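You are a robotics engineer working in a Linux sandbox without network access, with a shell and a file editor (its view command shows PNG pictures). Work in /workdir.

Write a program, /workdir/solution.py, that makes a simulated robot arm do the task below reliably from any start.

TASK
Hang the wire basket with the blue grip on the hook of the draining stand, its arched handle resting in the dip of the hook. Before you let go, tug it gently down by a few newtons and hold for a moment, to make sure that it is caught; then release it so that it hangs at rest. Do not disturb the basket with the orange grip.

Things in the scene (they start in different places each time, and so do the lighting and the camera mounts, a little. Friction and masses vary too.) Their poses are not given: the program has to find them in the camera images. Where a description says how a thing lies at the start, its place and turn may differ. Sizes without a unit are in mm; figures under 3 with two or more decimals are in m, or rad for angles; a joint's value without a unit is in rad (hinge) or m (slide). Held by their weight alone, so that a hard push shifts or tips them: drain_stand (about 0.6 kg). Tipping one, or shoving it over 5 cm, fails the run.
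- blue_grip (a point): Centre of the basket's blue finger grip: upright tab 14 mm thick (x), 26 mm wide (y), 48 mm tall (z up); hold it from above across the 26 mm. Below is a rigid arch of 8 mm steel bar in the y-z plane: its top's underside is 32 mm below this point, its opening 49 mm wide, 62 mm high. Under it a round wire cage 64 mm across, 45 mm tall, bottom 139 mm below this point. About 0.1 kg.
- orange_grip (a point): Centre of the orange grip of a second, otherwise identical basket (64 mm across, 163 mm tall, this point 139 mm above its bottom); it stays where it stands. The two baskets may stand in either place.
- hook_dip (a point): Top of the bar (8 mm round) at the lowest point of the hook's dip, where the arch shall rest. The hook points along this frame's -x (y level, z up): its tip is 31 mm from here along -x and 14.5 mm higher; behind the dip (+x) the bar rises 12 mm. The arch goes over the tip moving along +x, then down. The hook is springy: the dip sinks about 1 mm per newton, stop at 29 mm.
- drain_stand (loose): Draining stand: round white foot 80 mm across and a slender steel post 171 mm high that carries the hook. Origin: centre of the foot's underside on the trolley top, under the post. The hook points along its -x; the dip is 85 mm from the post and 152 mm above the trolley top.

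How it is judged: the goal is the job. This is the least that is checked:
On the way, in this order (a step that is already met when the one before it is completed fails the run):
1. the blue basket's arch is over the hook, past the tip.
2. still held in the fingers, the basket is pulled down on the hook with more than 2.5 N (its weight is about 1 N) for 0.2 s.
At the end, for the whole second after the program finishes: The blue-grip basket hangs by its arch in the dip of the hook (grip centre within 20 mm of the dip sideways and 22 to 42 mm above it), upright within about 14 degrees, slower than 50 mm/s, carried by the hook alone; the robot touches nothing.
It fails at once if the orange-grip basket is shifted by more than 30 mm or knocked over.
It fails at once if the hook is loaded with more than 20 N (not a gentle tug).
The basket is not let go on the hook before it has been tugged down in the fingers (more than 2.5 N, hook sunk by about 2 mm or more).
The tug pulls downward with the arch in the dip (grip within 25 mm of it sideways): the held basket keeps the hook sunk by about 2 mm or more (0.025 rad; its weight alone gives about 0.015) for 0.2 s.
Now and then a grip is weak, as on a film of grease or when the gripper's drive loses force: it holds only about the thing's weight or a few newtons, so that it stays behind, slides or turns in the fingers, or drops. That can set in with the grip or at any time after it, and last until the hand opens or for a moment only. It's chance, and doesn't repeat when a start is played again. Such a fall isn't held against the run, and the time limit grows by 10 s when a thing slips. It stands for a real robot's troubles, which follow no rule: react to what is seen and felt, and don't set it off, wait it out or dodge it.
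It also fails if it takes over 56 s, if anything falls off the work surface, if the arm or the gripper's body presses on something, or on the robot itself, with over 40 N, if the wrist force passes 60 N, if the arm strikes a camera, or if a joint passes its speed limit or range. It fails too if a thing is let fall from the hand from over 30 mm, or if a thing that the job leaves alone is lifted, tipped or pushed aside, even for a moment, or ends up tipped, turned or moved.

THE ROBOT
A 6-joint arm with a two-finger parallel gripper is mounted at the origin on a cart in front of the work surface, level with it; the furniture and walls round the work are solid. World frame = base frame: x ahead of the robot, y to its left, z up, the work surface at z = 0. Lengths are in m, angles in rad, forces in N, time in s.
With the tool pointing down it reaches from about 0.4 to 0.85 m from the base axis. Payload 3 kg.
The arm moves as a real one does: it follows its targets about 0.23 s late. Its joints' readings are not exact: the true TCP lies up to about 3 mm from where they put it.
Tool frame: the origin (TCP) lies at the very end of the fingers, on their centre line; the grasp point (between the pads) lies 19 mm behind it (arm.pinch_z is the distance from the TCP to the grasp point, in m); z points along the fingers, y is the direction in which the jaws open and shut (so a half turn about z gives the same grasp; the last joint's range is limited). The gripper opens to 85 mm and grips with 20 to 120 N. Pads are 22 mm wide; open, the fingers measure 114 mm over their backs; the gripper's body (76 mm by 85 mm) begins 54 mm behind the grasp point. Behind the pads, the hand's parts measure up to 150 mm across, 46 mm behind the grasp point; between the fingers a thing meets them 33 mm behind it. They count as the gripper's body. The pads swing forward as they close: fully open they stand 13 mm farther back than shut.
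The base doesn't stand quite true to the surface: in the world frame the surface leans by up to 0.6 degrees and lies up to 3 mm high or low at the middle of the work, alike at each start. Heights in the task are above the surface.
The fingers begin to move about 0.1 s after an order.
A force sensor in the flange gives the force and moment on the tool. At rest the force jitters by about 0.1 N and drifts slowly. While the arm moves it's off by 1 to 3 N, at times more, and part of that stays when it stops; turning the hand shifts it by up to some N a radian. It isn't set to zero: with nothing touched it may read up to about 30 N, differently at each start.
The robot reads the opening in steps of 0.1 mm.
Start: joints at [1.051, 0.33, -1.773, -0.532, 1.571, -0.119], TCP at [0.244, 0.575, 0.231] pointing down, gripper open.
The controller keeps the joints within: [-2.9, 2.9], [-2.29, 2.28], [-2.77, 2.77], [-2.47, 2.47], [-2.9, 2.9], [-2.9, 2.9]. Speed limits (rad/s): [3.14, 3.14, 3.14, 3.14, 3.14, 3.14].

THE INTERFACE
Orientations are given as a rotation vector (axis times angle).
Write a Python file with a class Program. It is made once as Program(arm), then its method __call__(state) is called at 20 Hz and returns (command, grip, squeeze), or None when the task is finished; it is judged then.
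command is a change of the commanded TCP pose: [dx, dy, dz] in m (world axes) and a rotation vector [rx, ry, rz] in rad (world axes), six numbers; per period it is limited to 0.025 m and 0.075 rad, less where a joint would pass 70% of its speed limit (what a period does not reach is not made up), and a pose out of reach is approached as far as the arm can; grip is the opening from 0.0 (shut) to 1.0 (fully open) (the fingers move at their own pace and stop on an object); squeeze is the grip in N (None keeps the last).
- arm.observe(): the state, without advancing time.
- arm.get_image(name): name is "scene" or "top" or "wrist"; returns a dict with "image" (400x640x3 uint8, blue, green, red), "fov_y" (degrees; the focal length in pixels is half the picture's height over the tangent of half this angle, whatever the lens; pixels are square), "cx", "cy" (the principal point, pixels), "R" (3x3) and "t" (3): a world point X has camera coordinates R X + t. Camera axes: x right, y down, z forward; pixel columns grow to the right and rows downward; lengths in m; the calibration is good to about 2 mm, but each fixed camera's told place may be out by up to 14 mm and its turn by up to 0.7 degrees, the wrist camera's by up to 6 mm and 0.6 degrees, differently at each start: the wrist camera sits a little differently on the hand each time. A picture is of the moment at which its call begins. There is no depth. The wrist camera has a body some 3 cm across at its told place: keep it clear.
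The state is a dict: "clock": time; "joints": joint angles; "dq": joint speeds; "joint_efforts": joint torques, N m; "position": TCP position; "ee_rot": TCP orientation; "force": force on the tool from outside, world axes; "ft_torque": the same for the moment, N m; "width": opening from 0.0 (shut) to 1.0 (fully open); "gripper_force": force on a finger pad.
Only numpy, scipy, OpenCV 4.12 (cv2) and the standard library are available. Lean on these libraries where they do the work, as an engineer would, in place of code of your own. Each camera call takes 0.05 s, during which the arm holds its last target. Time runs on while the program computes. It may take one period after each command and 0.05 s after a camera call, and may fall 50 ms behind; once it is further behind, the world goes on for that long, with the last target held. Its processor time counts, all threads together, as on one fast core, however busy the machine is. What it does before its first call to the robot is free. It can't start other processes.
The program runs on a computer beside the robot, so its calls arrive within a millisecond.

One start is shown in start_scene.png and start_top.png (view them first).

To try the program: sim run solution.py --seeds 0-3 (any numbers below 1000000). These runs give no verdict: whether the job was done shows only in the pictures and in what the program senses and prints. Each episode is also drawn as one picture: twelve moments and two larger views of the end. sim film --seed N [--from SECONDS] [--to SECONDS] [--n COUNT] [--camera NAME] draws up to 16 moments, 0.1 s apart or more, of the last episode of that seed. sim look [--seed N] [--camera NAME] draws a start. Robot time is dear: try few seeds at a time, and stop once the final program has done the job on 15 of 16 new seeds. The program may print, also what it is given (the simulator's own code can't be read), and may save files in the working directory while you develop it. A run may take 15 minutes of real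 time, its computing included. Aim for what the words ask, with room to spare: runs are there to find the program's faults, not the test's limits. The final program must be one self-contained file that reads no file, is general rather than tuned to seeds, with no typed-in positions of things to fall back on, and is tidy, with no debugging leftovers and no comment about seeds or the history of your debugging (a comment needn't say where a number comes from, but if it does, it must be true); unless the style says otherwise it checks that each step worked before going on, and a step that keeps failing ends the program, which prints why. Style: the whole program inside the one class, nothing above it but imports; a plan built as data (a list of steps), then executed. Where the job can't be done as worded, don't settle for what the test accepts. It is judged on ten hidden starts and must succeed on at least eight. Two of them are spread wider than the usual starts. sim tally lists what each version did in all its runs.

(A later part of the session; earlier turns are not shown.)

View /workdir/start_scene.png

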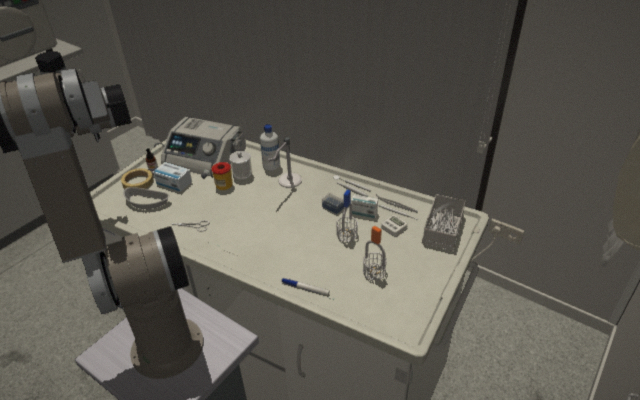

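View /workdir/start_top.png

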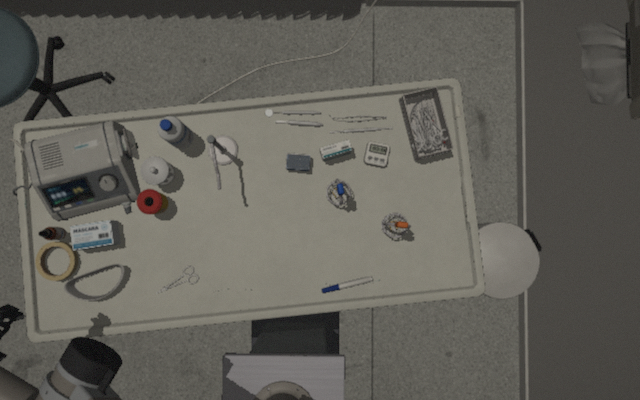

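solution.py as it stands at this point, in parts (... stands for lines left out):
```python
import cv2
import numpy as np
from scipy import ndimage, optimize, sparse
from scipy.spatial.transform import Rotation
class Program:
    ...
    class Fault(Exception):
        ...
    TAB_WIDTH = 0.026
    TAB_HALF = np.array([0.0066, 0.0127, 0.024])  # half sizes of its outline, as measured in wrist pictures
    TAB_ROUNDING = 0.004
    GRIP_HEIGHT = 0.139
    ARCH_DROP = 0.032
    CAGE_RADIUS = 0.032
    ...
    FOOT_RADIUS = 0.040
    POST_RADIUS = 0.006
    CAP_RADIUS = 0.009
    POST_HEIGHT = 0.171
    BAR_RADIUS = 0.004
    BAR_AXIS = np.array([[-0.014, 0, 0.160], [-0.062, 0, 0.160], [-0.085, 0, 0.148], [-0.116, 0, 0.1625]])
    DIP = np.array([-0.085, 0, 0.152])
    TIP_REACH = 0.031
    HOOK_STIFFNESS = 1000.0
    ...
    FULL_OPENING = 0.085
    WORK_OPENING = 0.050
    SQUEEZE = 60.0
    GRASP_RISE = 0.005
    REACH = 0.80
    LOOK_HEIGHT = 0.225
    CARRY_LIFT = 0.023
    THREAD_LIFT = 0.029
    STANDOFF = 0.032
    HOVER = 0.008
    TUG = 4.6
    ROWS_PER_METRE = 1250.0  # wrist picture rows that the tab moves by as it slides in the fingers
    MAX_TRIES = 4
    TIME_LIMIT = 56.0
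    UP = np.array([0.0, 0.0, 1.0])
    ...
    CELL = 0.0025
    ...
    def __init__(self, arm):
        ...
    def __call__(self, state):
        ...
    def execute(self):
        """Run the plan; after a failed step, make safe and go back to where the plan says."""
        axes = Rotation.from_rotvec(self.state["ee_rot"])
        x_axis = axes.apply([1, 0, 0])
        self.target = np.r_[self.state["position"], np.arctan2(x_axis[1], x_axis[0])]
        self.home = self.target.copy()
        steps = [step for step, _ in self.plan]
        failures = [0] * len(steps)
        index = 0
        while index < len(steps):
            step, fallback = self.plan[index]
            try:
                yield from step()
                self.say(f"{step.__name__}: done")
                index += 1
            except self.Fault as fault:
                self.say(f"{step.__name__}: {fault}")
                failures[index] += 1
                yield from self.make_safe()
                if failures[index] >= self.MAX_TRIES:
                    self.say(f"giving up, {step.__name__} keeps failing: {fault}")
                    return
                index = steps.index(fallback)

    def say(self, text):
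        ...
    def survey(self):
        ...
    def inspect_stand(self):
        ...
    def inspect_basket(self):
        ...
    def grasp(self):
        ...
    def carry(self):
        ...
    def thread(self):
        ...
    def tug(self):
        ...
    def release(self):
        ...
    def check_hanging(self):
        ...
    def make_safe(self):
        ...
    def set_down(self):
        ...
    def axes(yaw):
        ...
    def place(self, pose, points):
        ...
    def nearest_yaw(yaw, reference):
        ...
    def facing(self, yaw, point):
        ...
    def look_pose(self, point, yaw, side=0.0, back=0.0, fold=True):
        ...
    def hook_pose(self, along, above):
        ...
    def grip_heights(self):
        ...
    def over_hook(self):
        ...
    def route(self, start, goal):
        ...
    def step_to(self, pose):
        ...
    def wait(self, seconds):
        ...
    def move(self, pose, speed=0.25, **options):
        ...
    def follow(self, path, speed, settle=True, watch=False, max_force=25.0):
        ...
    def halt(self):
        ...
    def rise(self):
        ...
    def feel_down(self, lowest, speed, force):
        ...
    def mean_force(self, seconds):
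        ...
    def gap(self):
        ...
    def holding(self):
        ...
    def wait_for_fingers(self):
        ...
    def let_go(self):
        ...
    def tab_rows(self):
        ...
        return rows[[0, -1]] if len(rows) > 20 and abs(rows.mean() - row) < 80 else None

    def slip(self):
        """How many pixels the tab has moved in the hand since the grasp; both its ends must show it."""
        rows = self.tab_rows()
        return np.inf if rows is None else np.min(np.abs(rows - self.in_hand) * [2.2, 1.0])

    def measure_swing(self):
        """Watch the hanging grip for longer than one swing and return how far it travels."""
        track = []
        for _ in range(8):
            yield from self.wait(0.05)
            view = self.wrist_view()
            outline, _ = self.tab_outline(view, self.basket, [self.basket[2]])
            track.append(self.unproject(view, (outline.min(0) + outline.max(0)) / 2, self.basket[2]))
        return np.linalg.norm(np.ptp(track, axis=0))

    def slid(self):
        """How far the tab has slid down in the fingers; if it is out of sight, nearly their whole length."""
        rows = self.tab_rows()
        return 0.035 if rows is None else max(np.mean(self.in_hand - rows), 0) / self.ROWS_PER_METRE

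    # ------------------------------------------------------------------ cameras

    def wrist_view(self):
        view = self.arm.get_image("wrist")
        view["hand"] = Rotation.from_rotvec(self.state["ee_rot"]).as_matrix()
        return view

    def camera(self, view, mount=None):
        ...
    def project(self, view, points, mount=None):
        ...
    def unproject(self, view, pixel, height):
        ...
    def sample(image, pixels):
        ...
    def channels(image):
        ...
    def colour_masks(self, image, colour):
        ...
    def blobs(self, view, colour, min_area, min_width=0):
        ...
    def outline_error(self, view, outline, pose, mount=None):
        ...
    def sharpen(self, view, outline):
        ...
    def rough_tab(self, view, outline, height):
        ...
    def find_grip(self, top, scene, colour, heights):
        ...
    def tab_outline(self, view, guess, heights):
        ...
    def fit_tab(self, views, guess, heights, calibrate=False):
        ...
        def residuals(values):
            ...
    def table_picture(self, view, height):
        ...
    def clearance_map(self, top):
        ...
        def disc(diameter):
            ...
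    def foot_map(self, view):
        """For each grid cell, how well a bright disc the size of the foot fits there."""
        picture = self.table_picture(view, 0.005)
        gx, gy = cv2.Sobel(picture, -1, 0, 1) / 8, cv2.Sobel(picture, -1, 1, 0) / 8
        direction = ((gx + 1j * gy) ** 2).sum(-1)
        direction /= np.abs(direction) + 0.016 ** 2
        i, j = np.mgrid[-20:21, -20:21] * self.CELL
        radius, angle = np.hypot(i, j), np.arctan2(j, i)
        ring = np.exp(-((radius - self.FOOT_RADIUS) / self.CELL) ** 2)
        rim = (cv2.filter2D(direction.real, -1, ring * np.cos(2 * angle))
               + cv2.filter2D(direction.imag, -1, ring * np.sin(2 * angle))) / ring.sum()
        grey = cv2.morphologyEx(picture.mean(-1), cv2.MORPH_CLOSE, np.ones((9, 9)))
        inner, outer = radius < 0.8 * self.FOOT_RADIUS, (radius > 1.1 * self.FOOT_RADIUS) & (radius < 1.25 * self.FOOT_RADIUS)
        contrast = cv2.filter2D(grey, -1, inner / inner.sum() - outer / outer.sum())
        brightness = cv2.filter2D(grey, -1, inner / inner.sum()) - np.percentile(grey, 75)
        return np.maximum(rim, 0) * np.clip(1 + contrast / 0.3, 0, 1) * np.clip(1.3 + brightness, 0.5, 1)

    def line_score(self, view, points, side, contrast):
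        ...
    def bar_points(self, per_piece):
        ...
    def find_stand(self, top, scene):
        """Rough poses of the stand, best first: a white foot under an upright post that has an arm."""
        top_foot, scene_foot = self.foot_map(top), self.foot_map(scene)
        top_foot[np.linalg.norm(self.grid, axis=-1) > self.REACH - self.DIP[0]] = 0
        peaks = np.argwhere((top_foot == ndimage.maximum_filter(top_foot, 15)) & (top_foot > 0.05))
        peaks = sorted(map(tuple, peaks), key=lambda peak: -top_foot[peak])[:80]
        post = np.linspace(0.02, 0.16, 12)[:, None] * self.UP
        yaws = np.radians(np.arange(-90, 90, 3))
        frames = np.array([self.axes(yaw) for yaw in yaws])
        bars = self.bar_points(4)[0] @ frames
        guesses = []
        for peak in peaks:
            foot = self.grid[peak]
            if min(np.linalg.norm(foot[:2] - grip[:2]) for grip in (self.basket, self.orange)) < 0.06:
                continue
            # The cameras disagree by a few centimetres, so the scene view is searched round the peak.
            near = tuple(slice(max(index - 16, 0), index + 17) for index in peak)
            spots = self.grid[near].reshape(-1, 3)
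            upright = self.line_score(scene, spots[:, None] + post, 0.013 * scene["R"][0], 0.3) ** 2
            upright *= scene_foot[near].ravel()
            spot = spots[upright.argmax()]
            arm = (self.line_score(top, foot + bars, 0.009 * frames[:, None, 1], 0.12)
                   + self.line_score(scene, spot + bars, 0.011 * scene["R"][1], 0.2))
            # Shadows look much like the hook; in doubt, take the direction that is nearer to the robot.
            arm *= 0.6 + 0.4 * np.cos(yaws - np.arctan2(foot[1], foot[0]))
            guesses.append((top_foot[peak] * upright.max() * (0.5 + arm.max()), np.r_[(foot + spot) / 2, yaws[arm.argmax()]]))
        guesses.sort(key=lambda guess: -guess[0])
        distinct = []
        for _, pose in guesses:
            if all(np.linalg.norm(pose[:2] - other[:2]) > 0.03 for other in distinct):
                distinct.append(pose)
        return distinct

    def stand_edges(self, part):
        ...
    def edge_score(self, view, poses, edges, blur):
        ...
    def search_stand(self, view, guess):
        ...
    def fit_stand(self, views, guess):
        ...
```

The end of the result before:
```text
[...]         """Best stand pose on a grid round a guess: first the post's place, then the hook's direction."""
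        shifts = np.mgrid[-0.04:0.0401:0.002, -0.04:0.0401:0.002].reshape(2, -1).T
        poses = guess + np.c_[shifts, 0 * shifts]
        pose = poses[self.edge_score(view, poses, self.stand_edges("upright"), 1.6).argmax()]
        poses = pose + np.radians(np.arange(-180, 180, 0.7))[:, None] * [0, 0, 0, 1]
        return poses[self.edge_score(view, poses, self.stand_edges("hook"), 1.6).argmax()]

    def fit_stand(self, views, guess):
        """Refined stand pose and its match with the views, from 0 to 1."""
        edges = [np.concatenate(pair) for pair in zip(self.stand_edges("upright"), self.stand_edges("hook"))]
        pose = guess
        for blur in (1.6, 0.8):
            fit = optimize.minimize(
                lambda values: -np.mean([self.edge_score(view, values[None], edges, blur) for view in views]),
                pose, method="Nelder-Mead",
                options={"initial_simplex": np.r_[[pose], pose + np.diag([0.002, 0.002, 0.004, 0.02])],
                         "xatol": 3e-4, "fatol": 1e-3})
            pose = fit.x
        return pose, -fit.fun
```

```bash
cd /workdir; cat > ed.py <<'E'
s=open('solution.py').read()
def rep(a,b):
    global s
    assert s.count(a)==1,a
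    s=s.replace(a,b)
rep('''                yield from self.make_safe()
''','''                try:
                    yield from self.make_safe()
                except self.Fault as worse:
                    self.say(f"giving up, could not make safe: {worse}")
                    return
''')
rep('''        inner, outer = radius < 0.8 * self.FOOT_RADIUS, (radius > 1.1 * self.FOOT_RADIUS) & (radius < 1.25 * self.FOOT_RADIUS)
''','''        inner = radius < 0.8 * self.FOOT_RADIUS
        outer = (radius > 1.1 * self.FOOT_RADIUS) & (radius < 1.25 * self.FOOT_RADIUS)
''')
rep('''            guesses.append((top_foot[peak] * upright.max() * (0.5 + arm.max()), np.r_[(foot + spot) / 2, yaws[arm.argmax()]]))
''','''            score = top_foot[peak] * upright.max() * (0.5 + arm.max())
            guesses.append((score, np.r_[(foot + spot) / 2, yaws[arm.argmax()]]))
''')
i=s.index('    def measure_swing(');j=s.index('    def slid(');k=s.index('    # ------------------------------------------------------------------ cameras')
s=s[:i]+s[j:k]+s[i:j]+s[k:]
open('solution.py','w').write(s)
E
python3 ed.py; sim run solution.py --seeds 26 > a.txt & sim run solution.py --seeds 200-203 > b.txt; wait; cat a.txt b.txt | grep -v ': done\|printed\|drawn'
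```

```text
seed 26: ran (29.31 s, 0.46 s of it while the program computed)
  peaks (forces smoothed over 0.04 s; joint_speed as a share of its limit): {'wrist_N': 5.07, 'joint_speed': 0.41}
      6.2 s  stand at [0.553 0.193 0.001 0.268], match 0.61
      6.2 s  blue grip at [ 0.515 -0.231  0.14  -0.678]
      8.5 s  carry: the basket slipped
     11.4 s  blue grip at [ 0.516 -0.231  0.141 -0.686]
     24.1 s  tugged with 4.6 N
     27.9 s  grip hangs [-0.5  0.3 -3.9] mm from its place and swings by 0.2 mm
1 run
seed 200: ran (25.82 s, 0.57 s of it while the program computed)
  peaks (forces smoothed over 0.04 s; joint_speed as a share of its limit): {'wrist_N': 3.3, 'joint_speed': 0.58}
      6.9 s  stand at [ 0.594  0.185 -0.001 -0.265], match 0.62
      6.9 s  blue grip at [ 0.43  -0.297  0.138 -0.414]
     20.6 s  tugged with 4.7 N
     24.4 s  grip hangs [ 0.2 -0.2 -3. ] mm from its place and swings by 0.2 mm
seed 201: ran (25.9 s, 0.45 s of it while the program computed)
  peaks (forces smoothed over 0.04 s; joint_speed as a share of its limit): {'wrist_N': 4.01, 'joint_speed': 0.42}
      6.6 s  stand at [ 0.622  0.145 -0.002 -0.217], match 0.61
      6.6 s  blue grip at [ 0.449 -0.362  0.139  1.36 ]
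     20.6 s  tugged with 4.6 N
     24.5 s  grip hangs [-0.3  0.1 -2.8] mm from its place and swings by 0.1 mm
seed 202: ran (25.31 s, 0.51 s of it while the program computed)
  peaks (forces smoothed over 0.04 s; joint_speed as a share of its limit): {'wrist_N': 4.44, 'joint_speed': 0.5}
      6.7 s  stand at [ 0.706  0.071 -0.001  0.016], match 0.59
      6.7 s  blue grip at [ 0.406 -0.312  0.139 -0.372]
     20.1 s  tugged with 4.9 N
     23.9 s  grip hangs [ 0.   0.1 -1.9] mm from its place and swings by 0.1 mm
seed 203: ran (23.62 s, 0.47 s of it while the program computed)
  peaks (forces smoothed over 0.04 s; joint_speed as a share of its limit): {'wrist_N': 3.69, 'joint_speed': 0.43}
      6.2 s  stand at [ 0.573  0.108 -0.005  0.142], match 0.56
      6.2 s  blue grip at [ 0.573 -0.248  0.138  1.062]
     18.4 s  tugged with 4.4 N
     22.2 s  grip hangs [ 0.2  0.5 -0. ] mm from its place and swings by 0.9 mm
4 run
```

```bash
cd /workdir; sim film --seed 26 --from 7.9 --to 9.0 --n 8 --camera wrist; sim run solution.py --seeds 204-215 | grep -v ': done\|printed\|drawn'
```

View /workdir/pics/part_7_26.png

```text
picture: /workdir/pics/part_7_26.png
seed 204: ran (30.54 s, 0.54 s of it while the program computed)
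  peaks (forces smoothed over 0.04 s; joint_speed as a share of its limit): {'wrist_N': 3.34, 'joint_speed': 0.42}
      6.7 s  stand at [ 0.601  0.134 -0.002 -0.231], match 0.60
      6.7 s  blue grip at [ 0.515 -0.351  0.139 -0.095]
      9.0 s  carry: the basket slipped
     11.9 s  blue grip at [ 0.514 -0.349  0.139 -0.088]
     25.3 s  tugged with 4.3 N
     29.1 s  grip hangs [-0.1  0.8 -1.3] mm from its place and swings by 0.2 mm
seed 205: ran (28.3 s, 0.55 s of it while the program computed)
  peaks (forces smoothed over 0.04 s; joint_speed as a share of its limit): {'wrist_N': 3.85, 'joint_speed': 0.42}
      6.7 s  stand at [ 0.693  0.139  0.001 -0.037], match 0.56
      6.7 s  blue grip at [ 0.525 -0.375  0.14   0.49 ]
     23.1 s  tugged with 4.3 N
     26.9 s  grip hangs [ 0.6  0.3 -1.9] mm from its place and swings by 0.1 mm
seed 206: ran (26.1 s, 0.5 s of it while the program computed)
  peaks (forces smoothed over 0.04 s; joint_speed as a share of its limit): {'wrist_N': 4.25, 'joint_speed': 0.42}
      6.5 s  stand at [ 0.632  0.124 -0.001  0.245], match 0.53
      6.5 s  blue grip at [ 0.455 -0.283  0.139  0.447]
     20.9 s  tugged with 4.8 N
     24.7 s  grip hangs [-0.4  0.2 -2. ] mm from its place and swings by 0.3 mm
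seed 207: ran (28.32 s, 0.52 s of it while the program computed)
  peaks (forces smoothed over 0.04 s; joint_speed as a share of its limit): {'wrist_N': 3.8, 'joint_speed': 0.44}
      8.3 s  stand at [0.689 0.138 0.001 0.057], match 0.58
      8.3 s  blue grip at [ 0.49  -0.336  0.139  0.443]
     23.1 s  tugged with 4.9 N
     26.9 s  grip hangs [-0.3 -0.2 -4.1] mm from its place and swings by 0.2 mm
seed 208: ran (26.83 s, 0.33 s of it while the program computed)
  peaks (forces smoothed over 0.04 s; joint_speed as a share of its limit): {'wrist_N': 6.93, 'joint_speed': 0.48}
      7.0 s  stand at [ 0.664  0.187 -0.001 -0.279], match 0.58
      7.0 s  blue grip at [ 0.572 -0.393  0.141 -0.424]
     21.6 s  tugged with 4.3 N
     25.4 s  grip hangs [ 0.5  0.1 -0.4] mm from its place and swings by 0.2 mm
seed 209: ran (23.88 s, 0.48 s of it while the program computed)
  peaks (forces smoothed over 0.04 s; joint_speed as a share of its limit): {'wrist_N': 3.64, 'joint_speed': 0.6}
      6.2 s  stand at [ 0.653  0.092  0.001 -0.269], match 0.57
      6.2 s  blue grip at [ 0.536 -0.192  0.141 -0.424]
     18.7 s  tugged with 4.5 N
     22.5 s  grip hangs [ 0.2 -0.3 -0.5] mm from its place and swings by 0.4 mm
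seed 210: ran (23.38 s, 0.38 s of it while the program computed)
  peaks (forces smoothed over 0.04 s; joint_speed as a share of its limit): {'wrist_N': 3.79, 'joint_speed': 0.59}
      6.1 s  stand at [ 0.571  0.232 -0.     0.258], match 0.57
      6.1 s  blue grip at [ 0.516 -0.134  0.139 -0.004]
     18.1 s  tugged with 5.0 N
     22.0 s  grip hangs [ 0.8  0.5 -1. ] mm from its place and swings by 0.1 mm
seed 211: ran (24.24 s, 0.44 s of it while the program computed)
  peaks (forces smoothed over 0.04 s; joint_speed as a share of its limit): {'wrist_N': 3.98, 'joint_speed': 0.41}
      6.1 s  stand at [ 0.672  0.107 -0.     0.008], match 0.50
      6.1 s  blue grip at [ 0.562 -0.195  0.14   0.301]
     19.0 s  tugged with 4.8 N
     22.8 s  grip hangs [-0.6 -0.1 -1.6] mm from its place and swings by 0.1 mm
seed 212: ran (22.72 s, 0.42 s of it while the program computed)
  peaks (forces smoothed over 0.04 s; joint_speed as a share of its limit): {'wrist_N': 4.37, 'joint_speed': 0.61}
      6.2 s  stand at [0.664 0.114 0.002 0.058], match 0.61
      6.2 s  blue grip at [ 0.478 -0.063  0.139 -0.208]
     17.5 s  tugged with 5.0 N
     21.3 s  grip hangs [ 0.3 -1.2 -3.6] mm from its place and swings by 0.3 mm
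seed 213: ran (22.65 s, 0.45 s of it while the program computed)
  peaks (forces smoothed over 0.04 s; joint_speed as a share of its limit): {'wrist_N': 3.7, 'joint_speed': 0.58}
      6.1 s  stand at [ 0.562  0.15   0.001 -0.119], match 0.56
      6.1 s  blue grip at [ 0.446  0.001  0.139 -0.439]
     17.4 s  tugged with 4.8 N
     21.2 s  grip hangs [ 0.1  0.1 -1.5] mm from its place and swings by 0.2 mm
seed 214: ran (25.47 s, 0.62 s of it while the program computed)
  peaks (forces smoothed over 0.04 s; joint_speed as a share of its limit): {'wrist_N': 4.65, 'joint_speed': 0.41}
      6.5 s  stand at [0.566 0.175 0.    0.248], match 0.58
      6.5 s  blue grip at [ 0.425 -0.234  0.138  0.975]
     20.2 s  tugged with 4.8 N
     24.1 s  grip hangs [-0.7 -0.1 -4.9] mm from its place and swings by 0.3 mm
seed 215: ran (25.38 s, 0.53 s of it while the program computed)
  peaks (forces smoothed over 0.04 s; joint_speed as a share of its limit): {'wrist_N': 4.74, 'joint_speed': 0.42}
      6.6 s  stand at [ 0.553  0.131 -0.002 -0.168], match 0.59
      6.6 s  blue grip at [ 0.577 -0.268  0.139  0.682]
     20.1 s  tugged with 5.2 N
     24.0 s  grip hangs [-0.3 -0.2 -1.4] mm from its place and swings by 0.1 mm
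12 run
```

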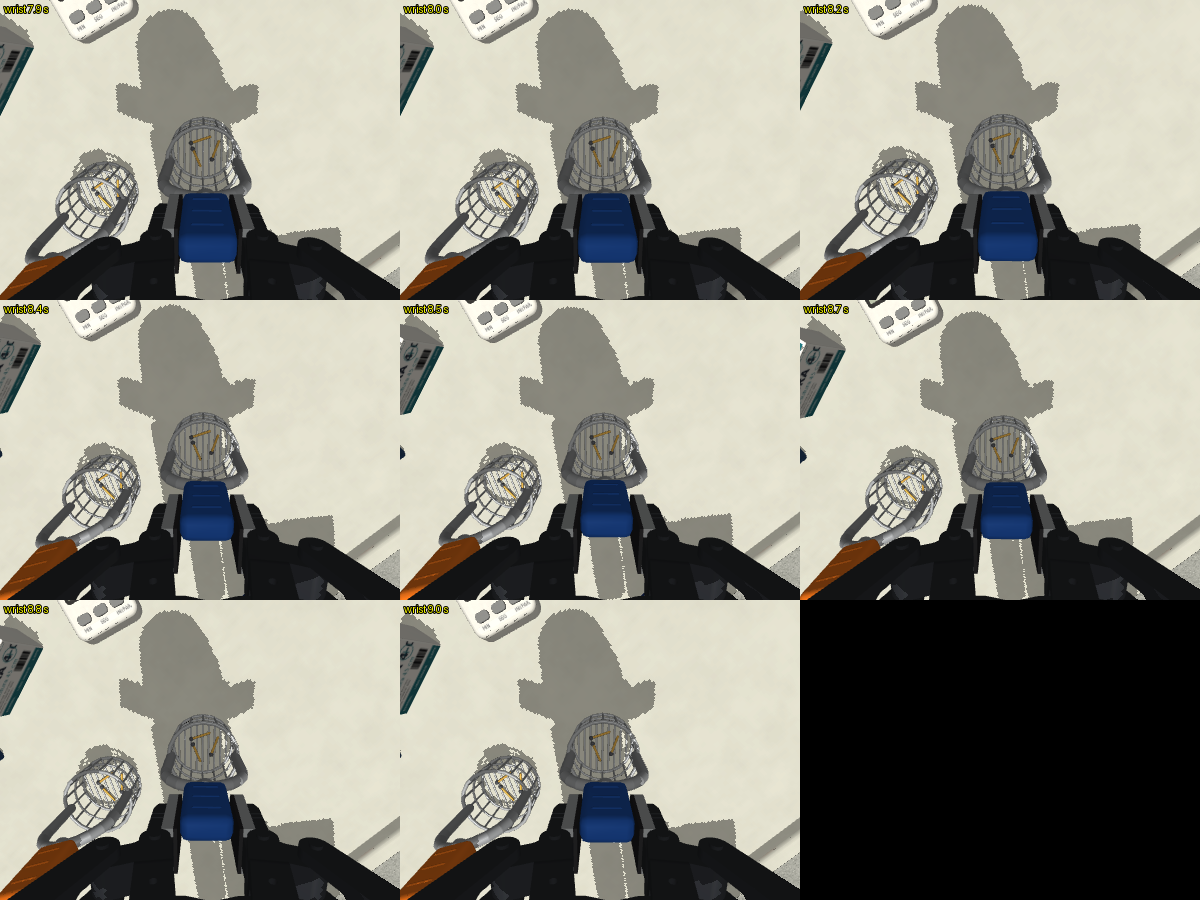

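```bash
cd /workdir; sim tally | tail -8; python3 - <<'E'
import cv2,glob,numpy as np
o=[]
for s in range(200,216):
    im=cv2.imread(glob.glob(f'pics/film_*_{s}.png')[-1]);a=cv2.resize(im[675:,:600],(300,225));b=cv2.resize(im[490:640,980:1130],(150,225)) if 0 else cv2.resize(im[500:650,980:1130],(225,225))
    t=np.hstack([a,b]);cv2.putText(t,str(s),(5,215),0,.6,(0,0,255),2);o.append(t)
cv2.imwrite('m.png',np.vstack([np.hstack(o[i:i+4]) for i in range(0,16,4)]))
E
sim film --seed 204 --from 8.3 --to 9.4 --n 6 --camera wrist; grep -n "open(\|pickle\|seed" solution.py; rm -rf d old lk __pycache__ a.txt b.txt; mkdir -p scratch; mv c*.py dbg.py dev*.py drop.py ed.py off*.py pl.py probe*.py reach.py sw.py tail.py tugx.py m0.png m1.png m2.png scratch/; ls
```

View /workdir/m.png

View /workdir/pics/part_8_204.png

```text
version 13, reach.py: 1 runs, on seeds 0; peak wrist force 2 N, highest fall 0 mm, largest shift of a thing to be left alone 0 mm
version 14, devC.py: 1 runs, on seeds 22; peak wrist force 5 N, highest fall 0 mm, largest shift of a thing to be left alone 0 mm
version 15, devA.py: 2 runs, on seeds 8-9; peak wrist force 4 N, highest fall 0 mm, largest shift of a thing to be left alone 0 mm
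version 16, devC.py: 1 runs, on seeds 22; peak wrist force 5 N, highest fall 21 mm, largest shift of a thing to be left alone 0 mm
version 17, devA.py: 2 runs, on seeds 8-9; peak wrist force 5 N, highest fall 9 mm, largest shift of a thing to be left alone 0 mm
version 18, dev.py: 3 runs, on seeds 24-26; peak wrist force 14 N, highest fall 0 mm, largest shift of a thing to be left alone 0 mm
version 19, devC.py: 1 runs, on seeds 22; peak wrist force 5 N, highest fall 22 mm, largest shift of a thing to be left alone 0 mm
version 20, solution.py as it stands: 17 runs, on seeds 26,200-215; peak wrist force 7 N, highest fall 0 mm, largest shift of a thing to be left alone 0 mm
picture: /workdir/pics/part_8_204.png
m.png
pics
scratch
solution.py
start_scene.png
start_top.png
```

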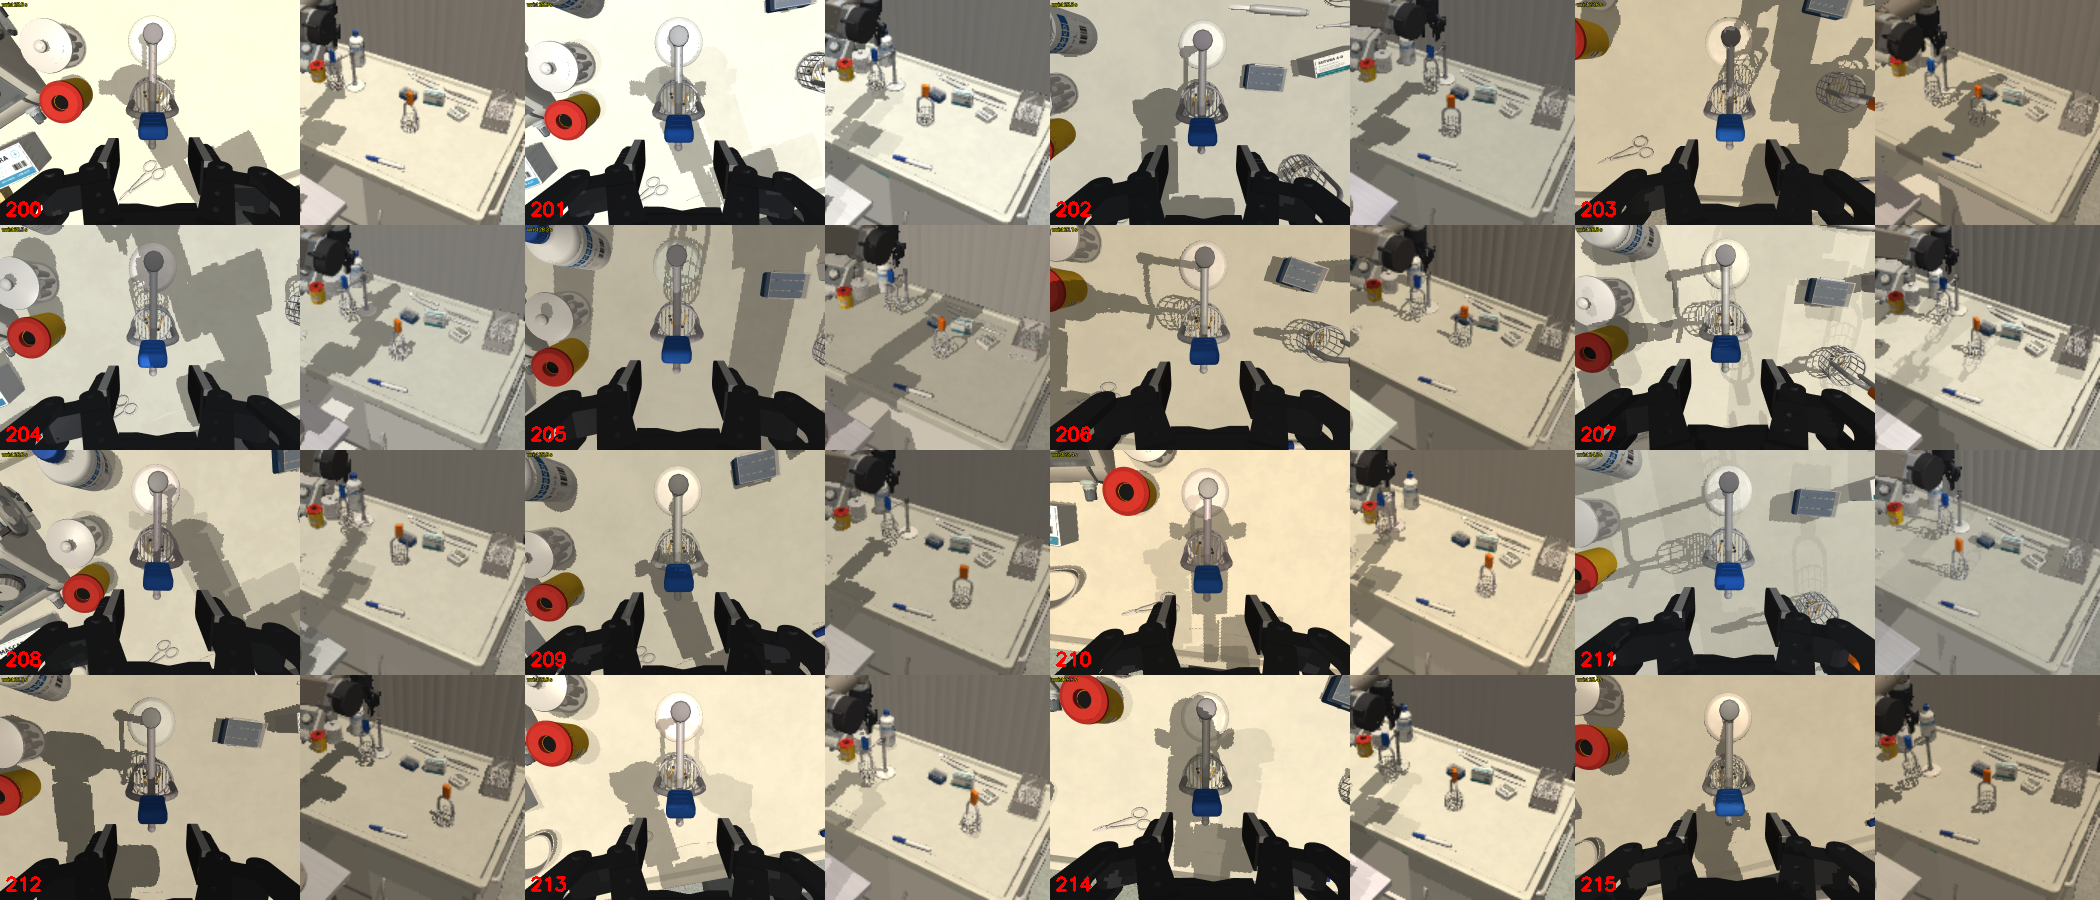

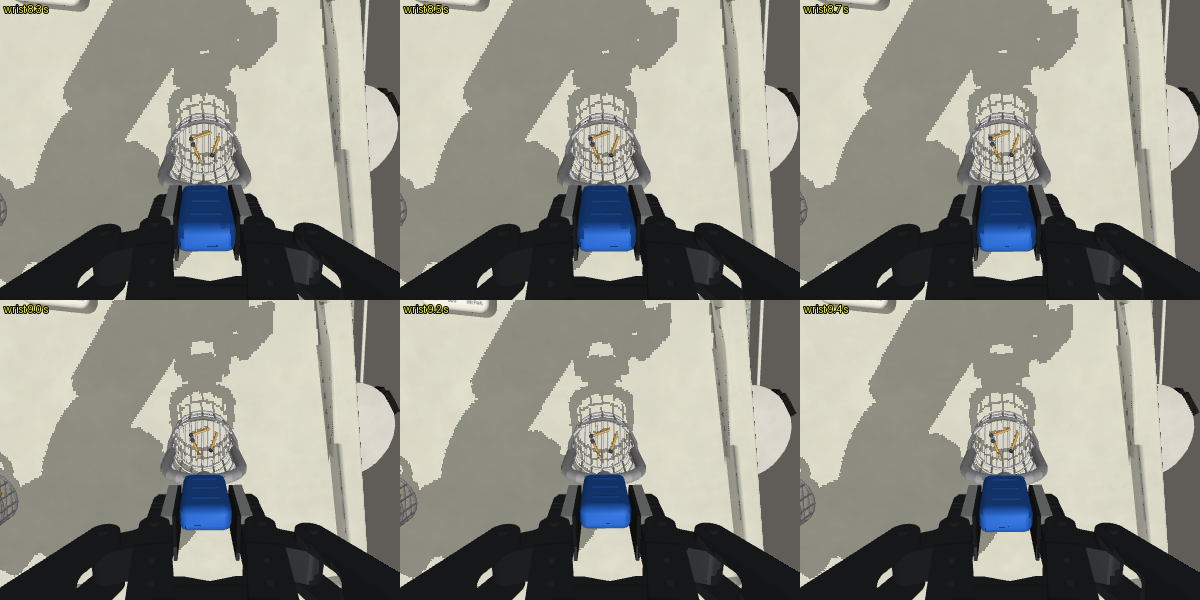

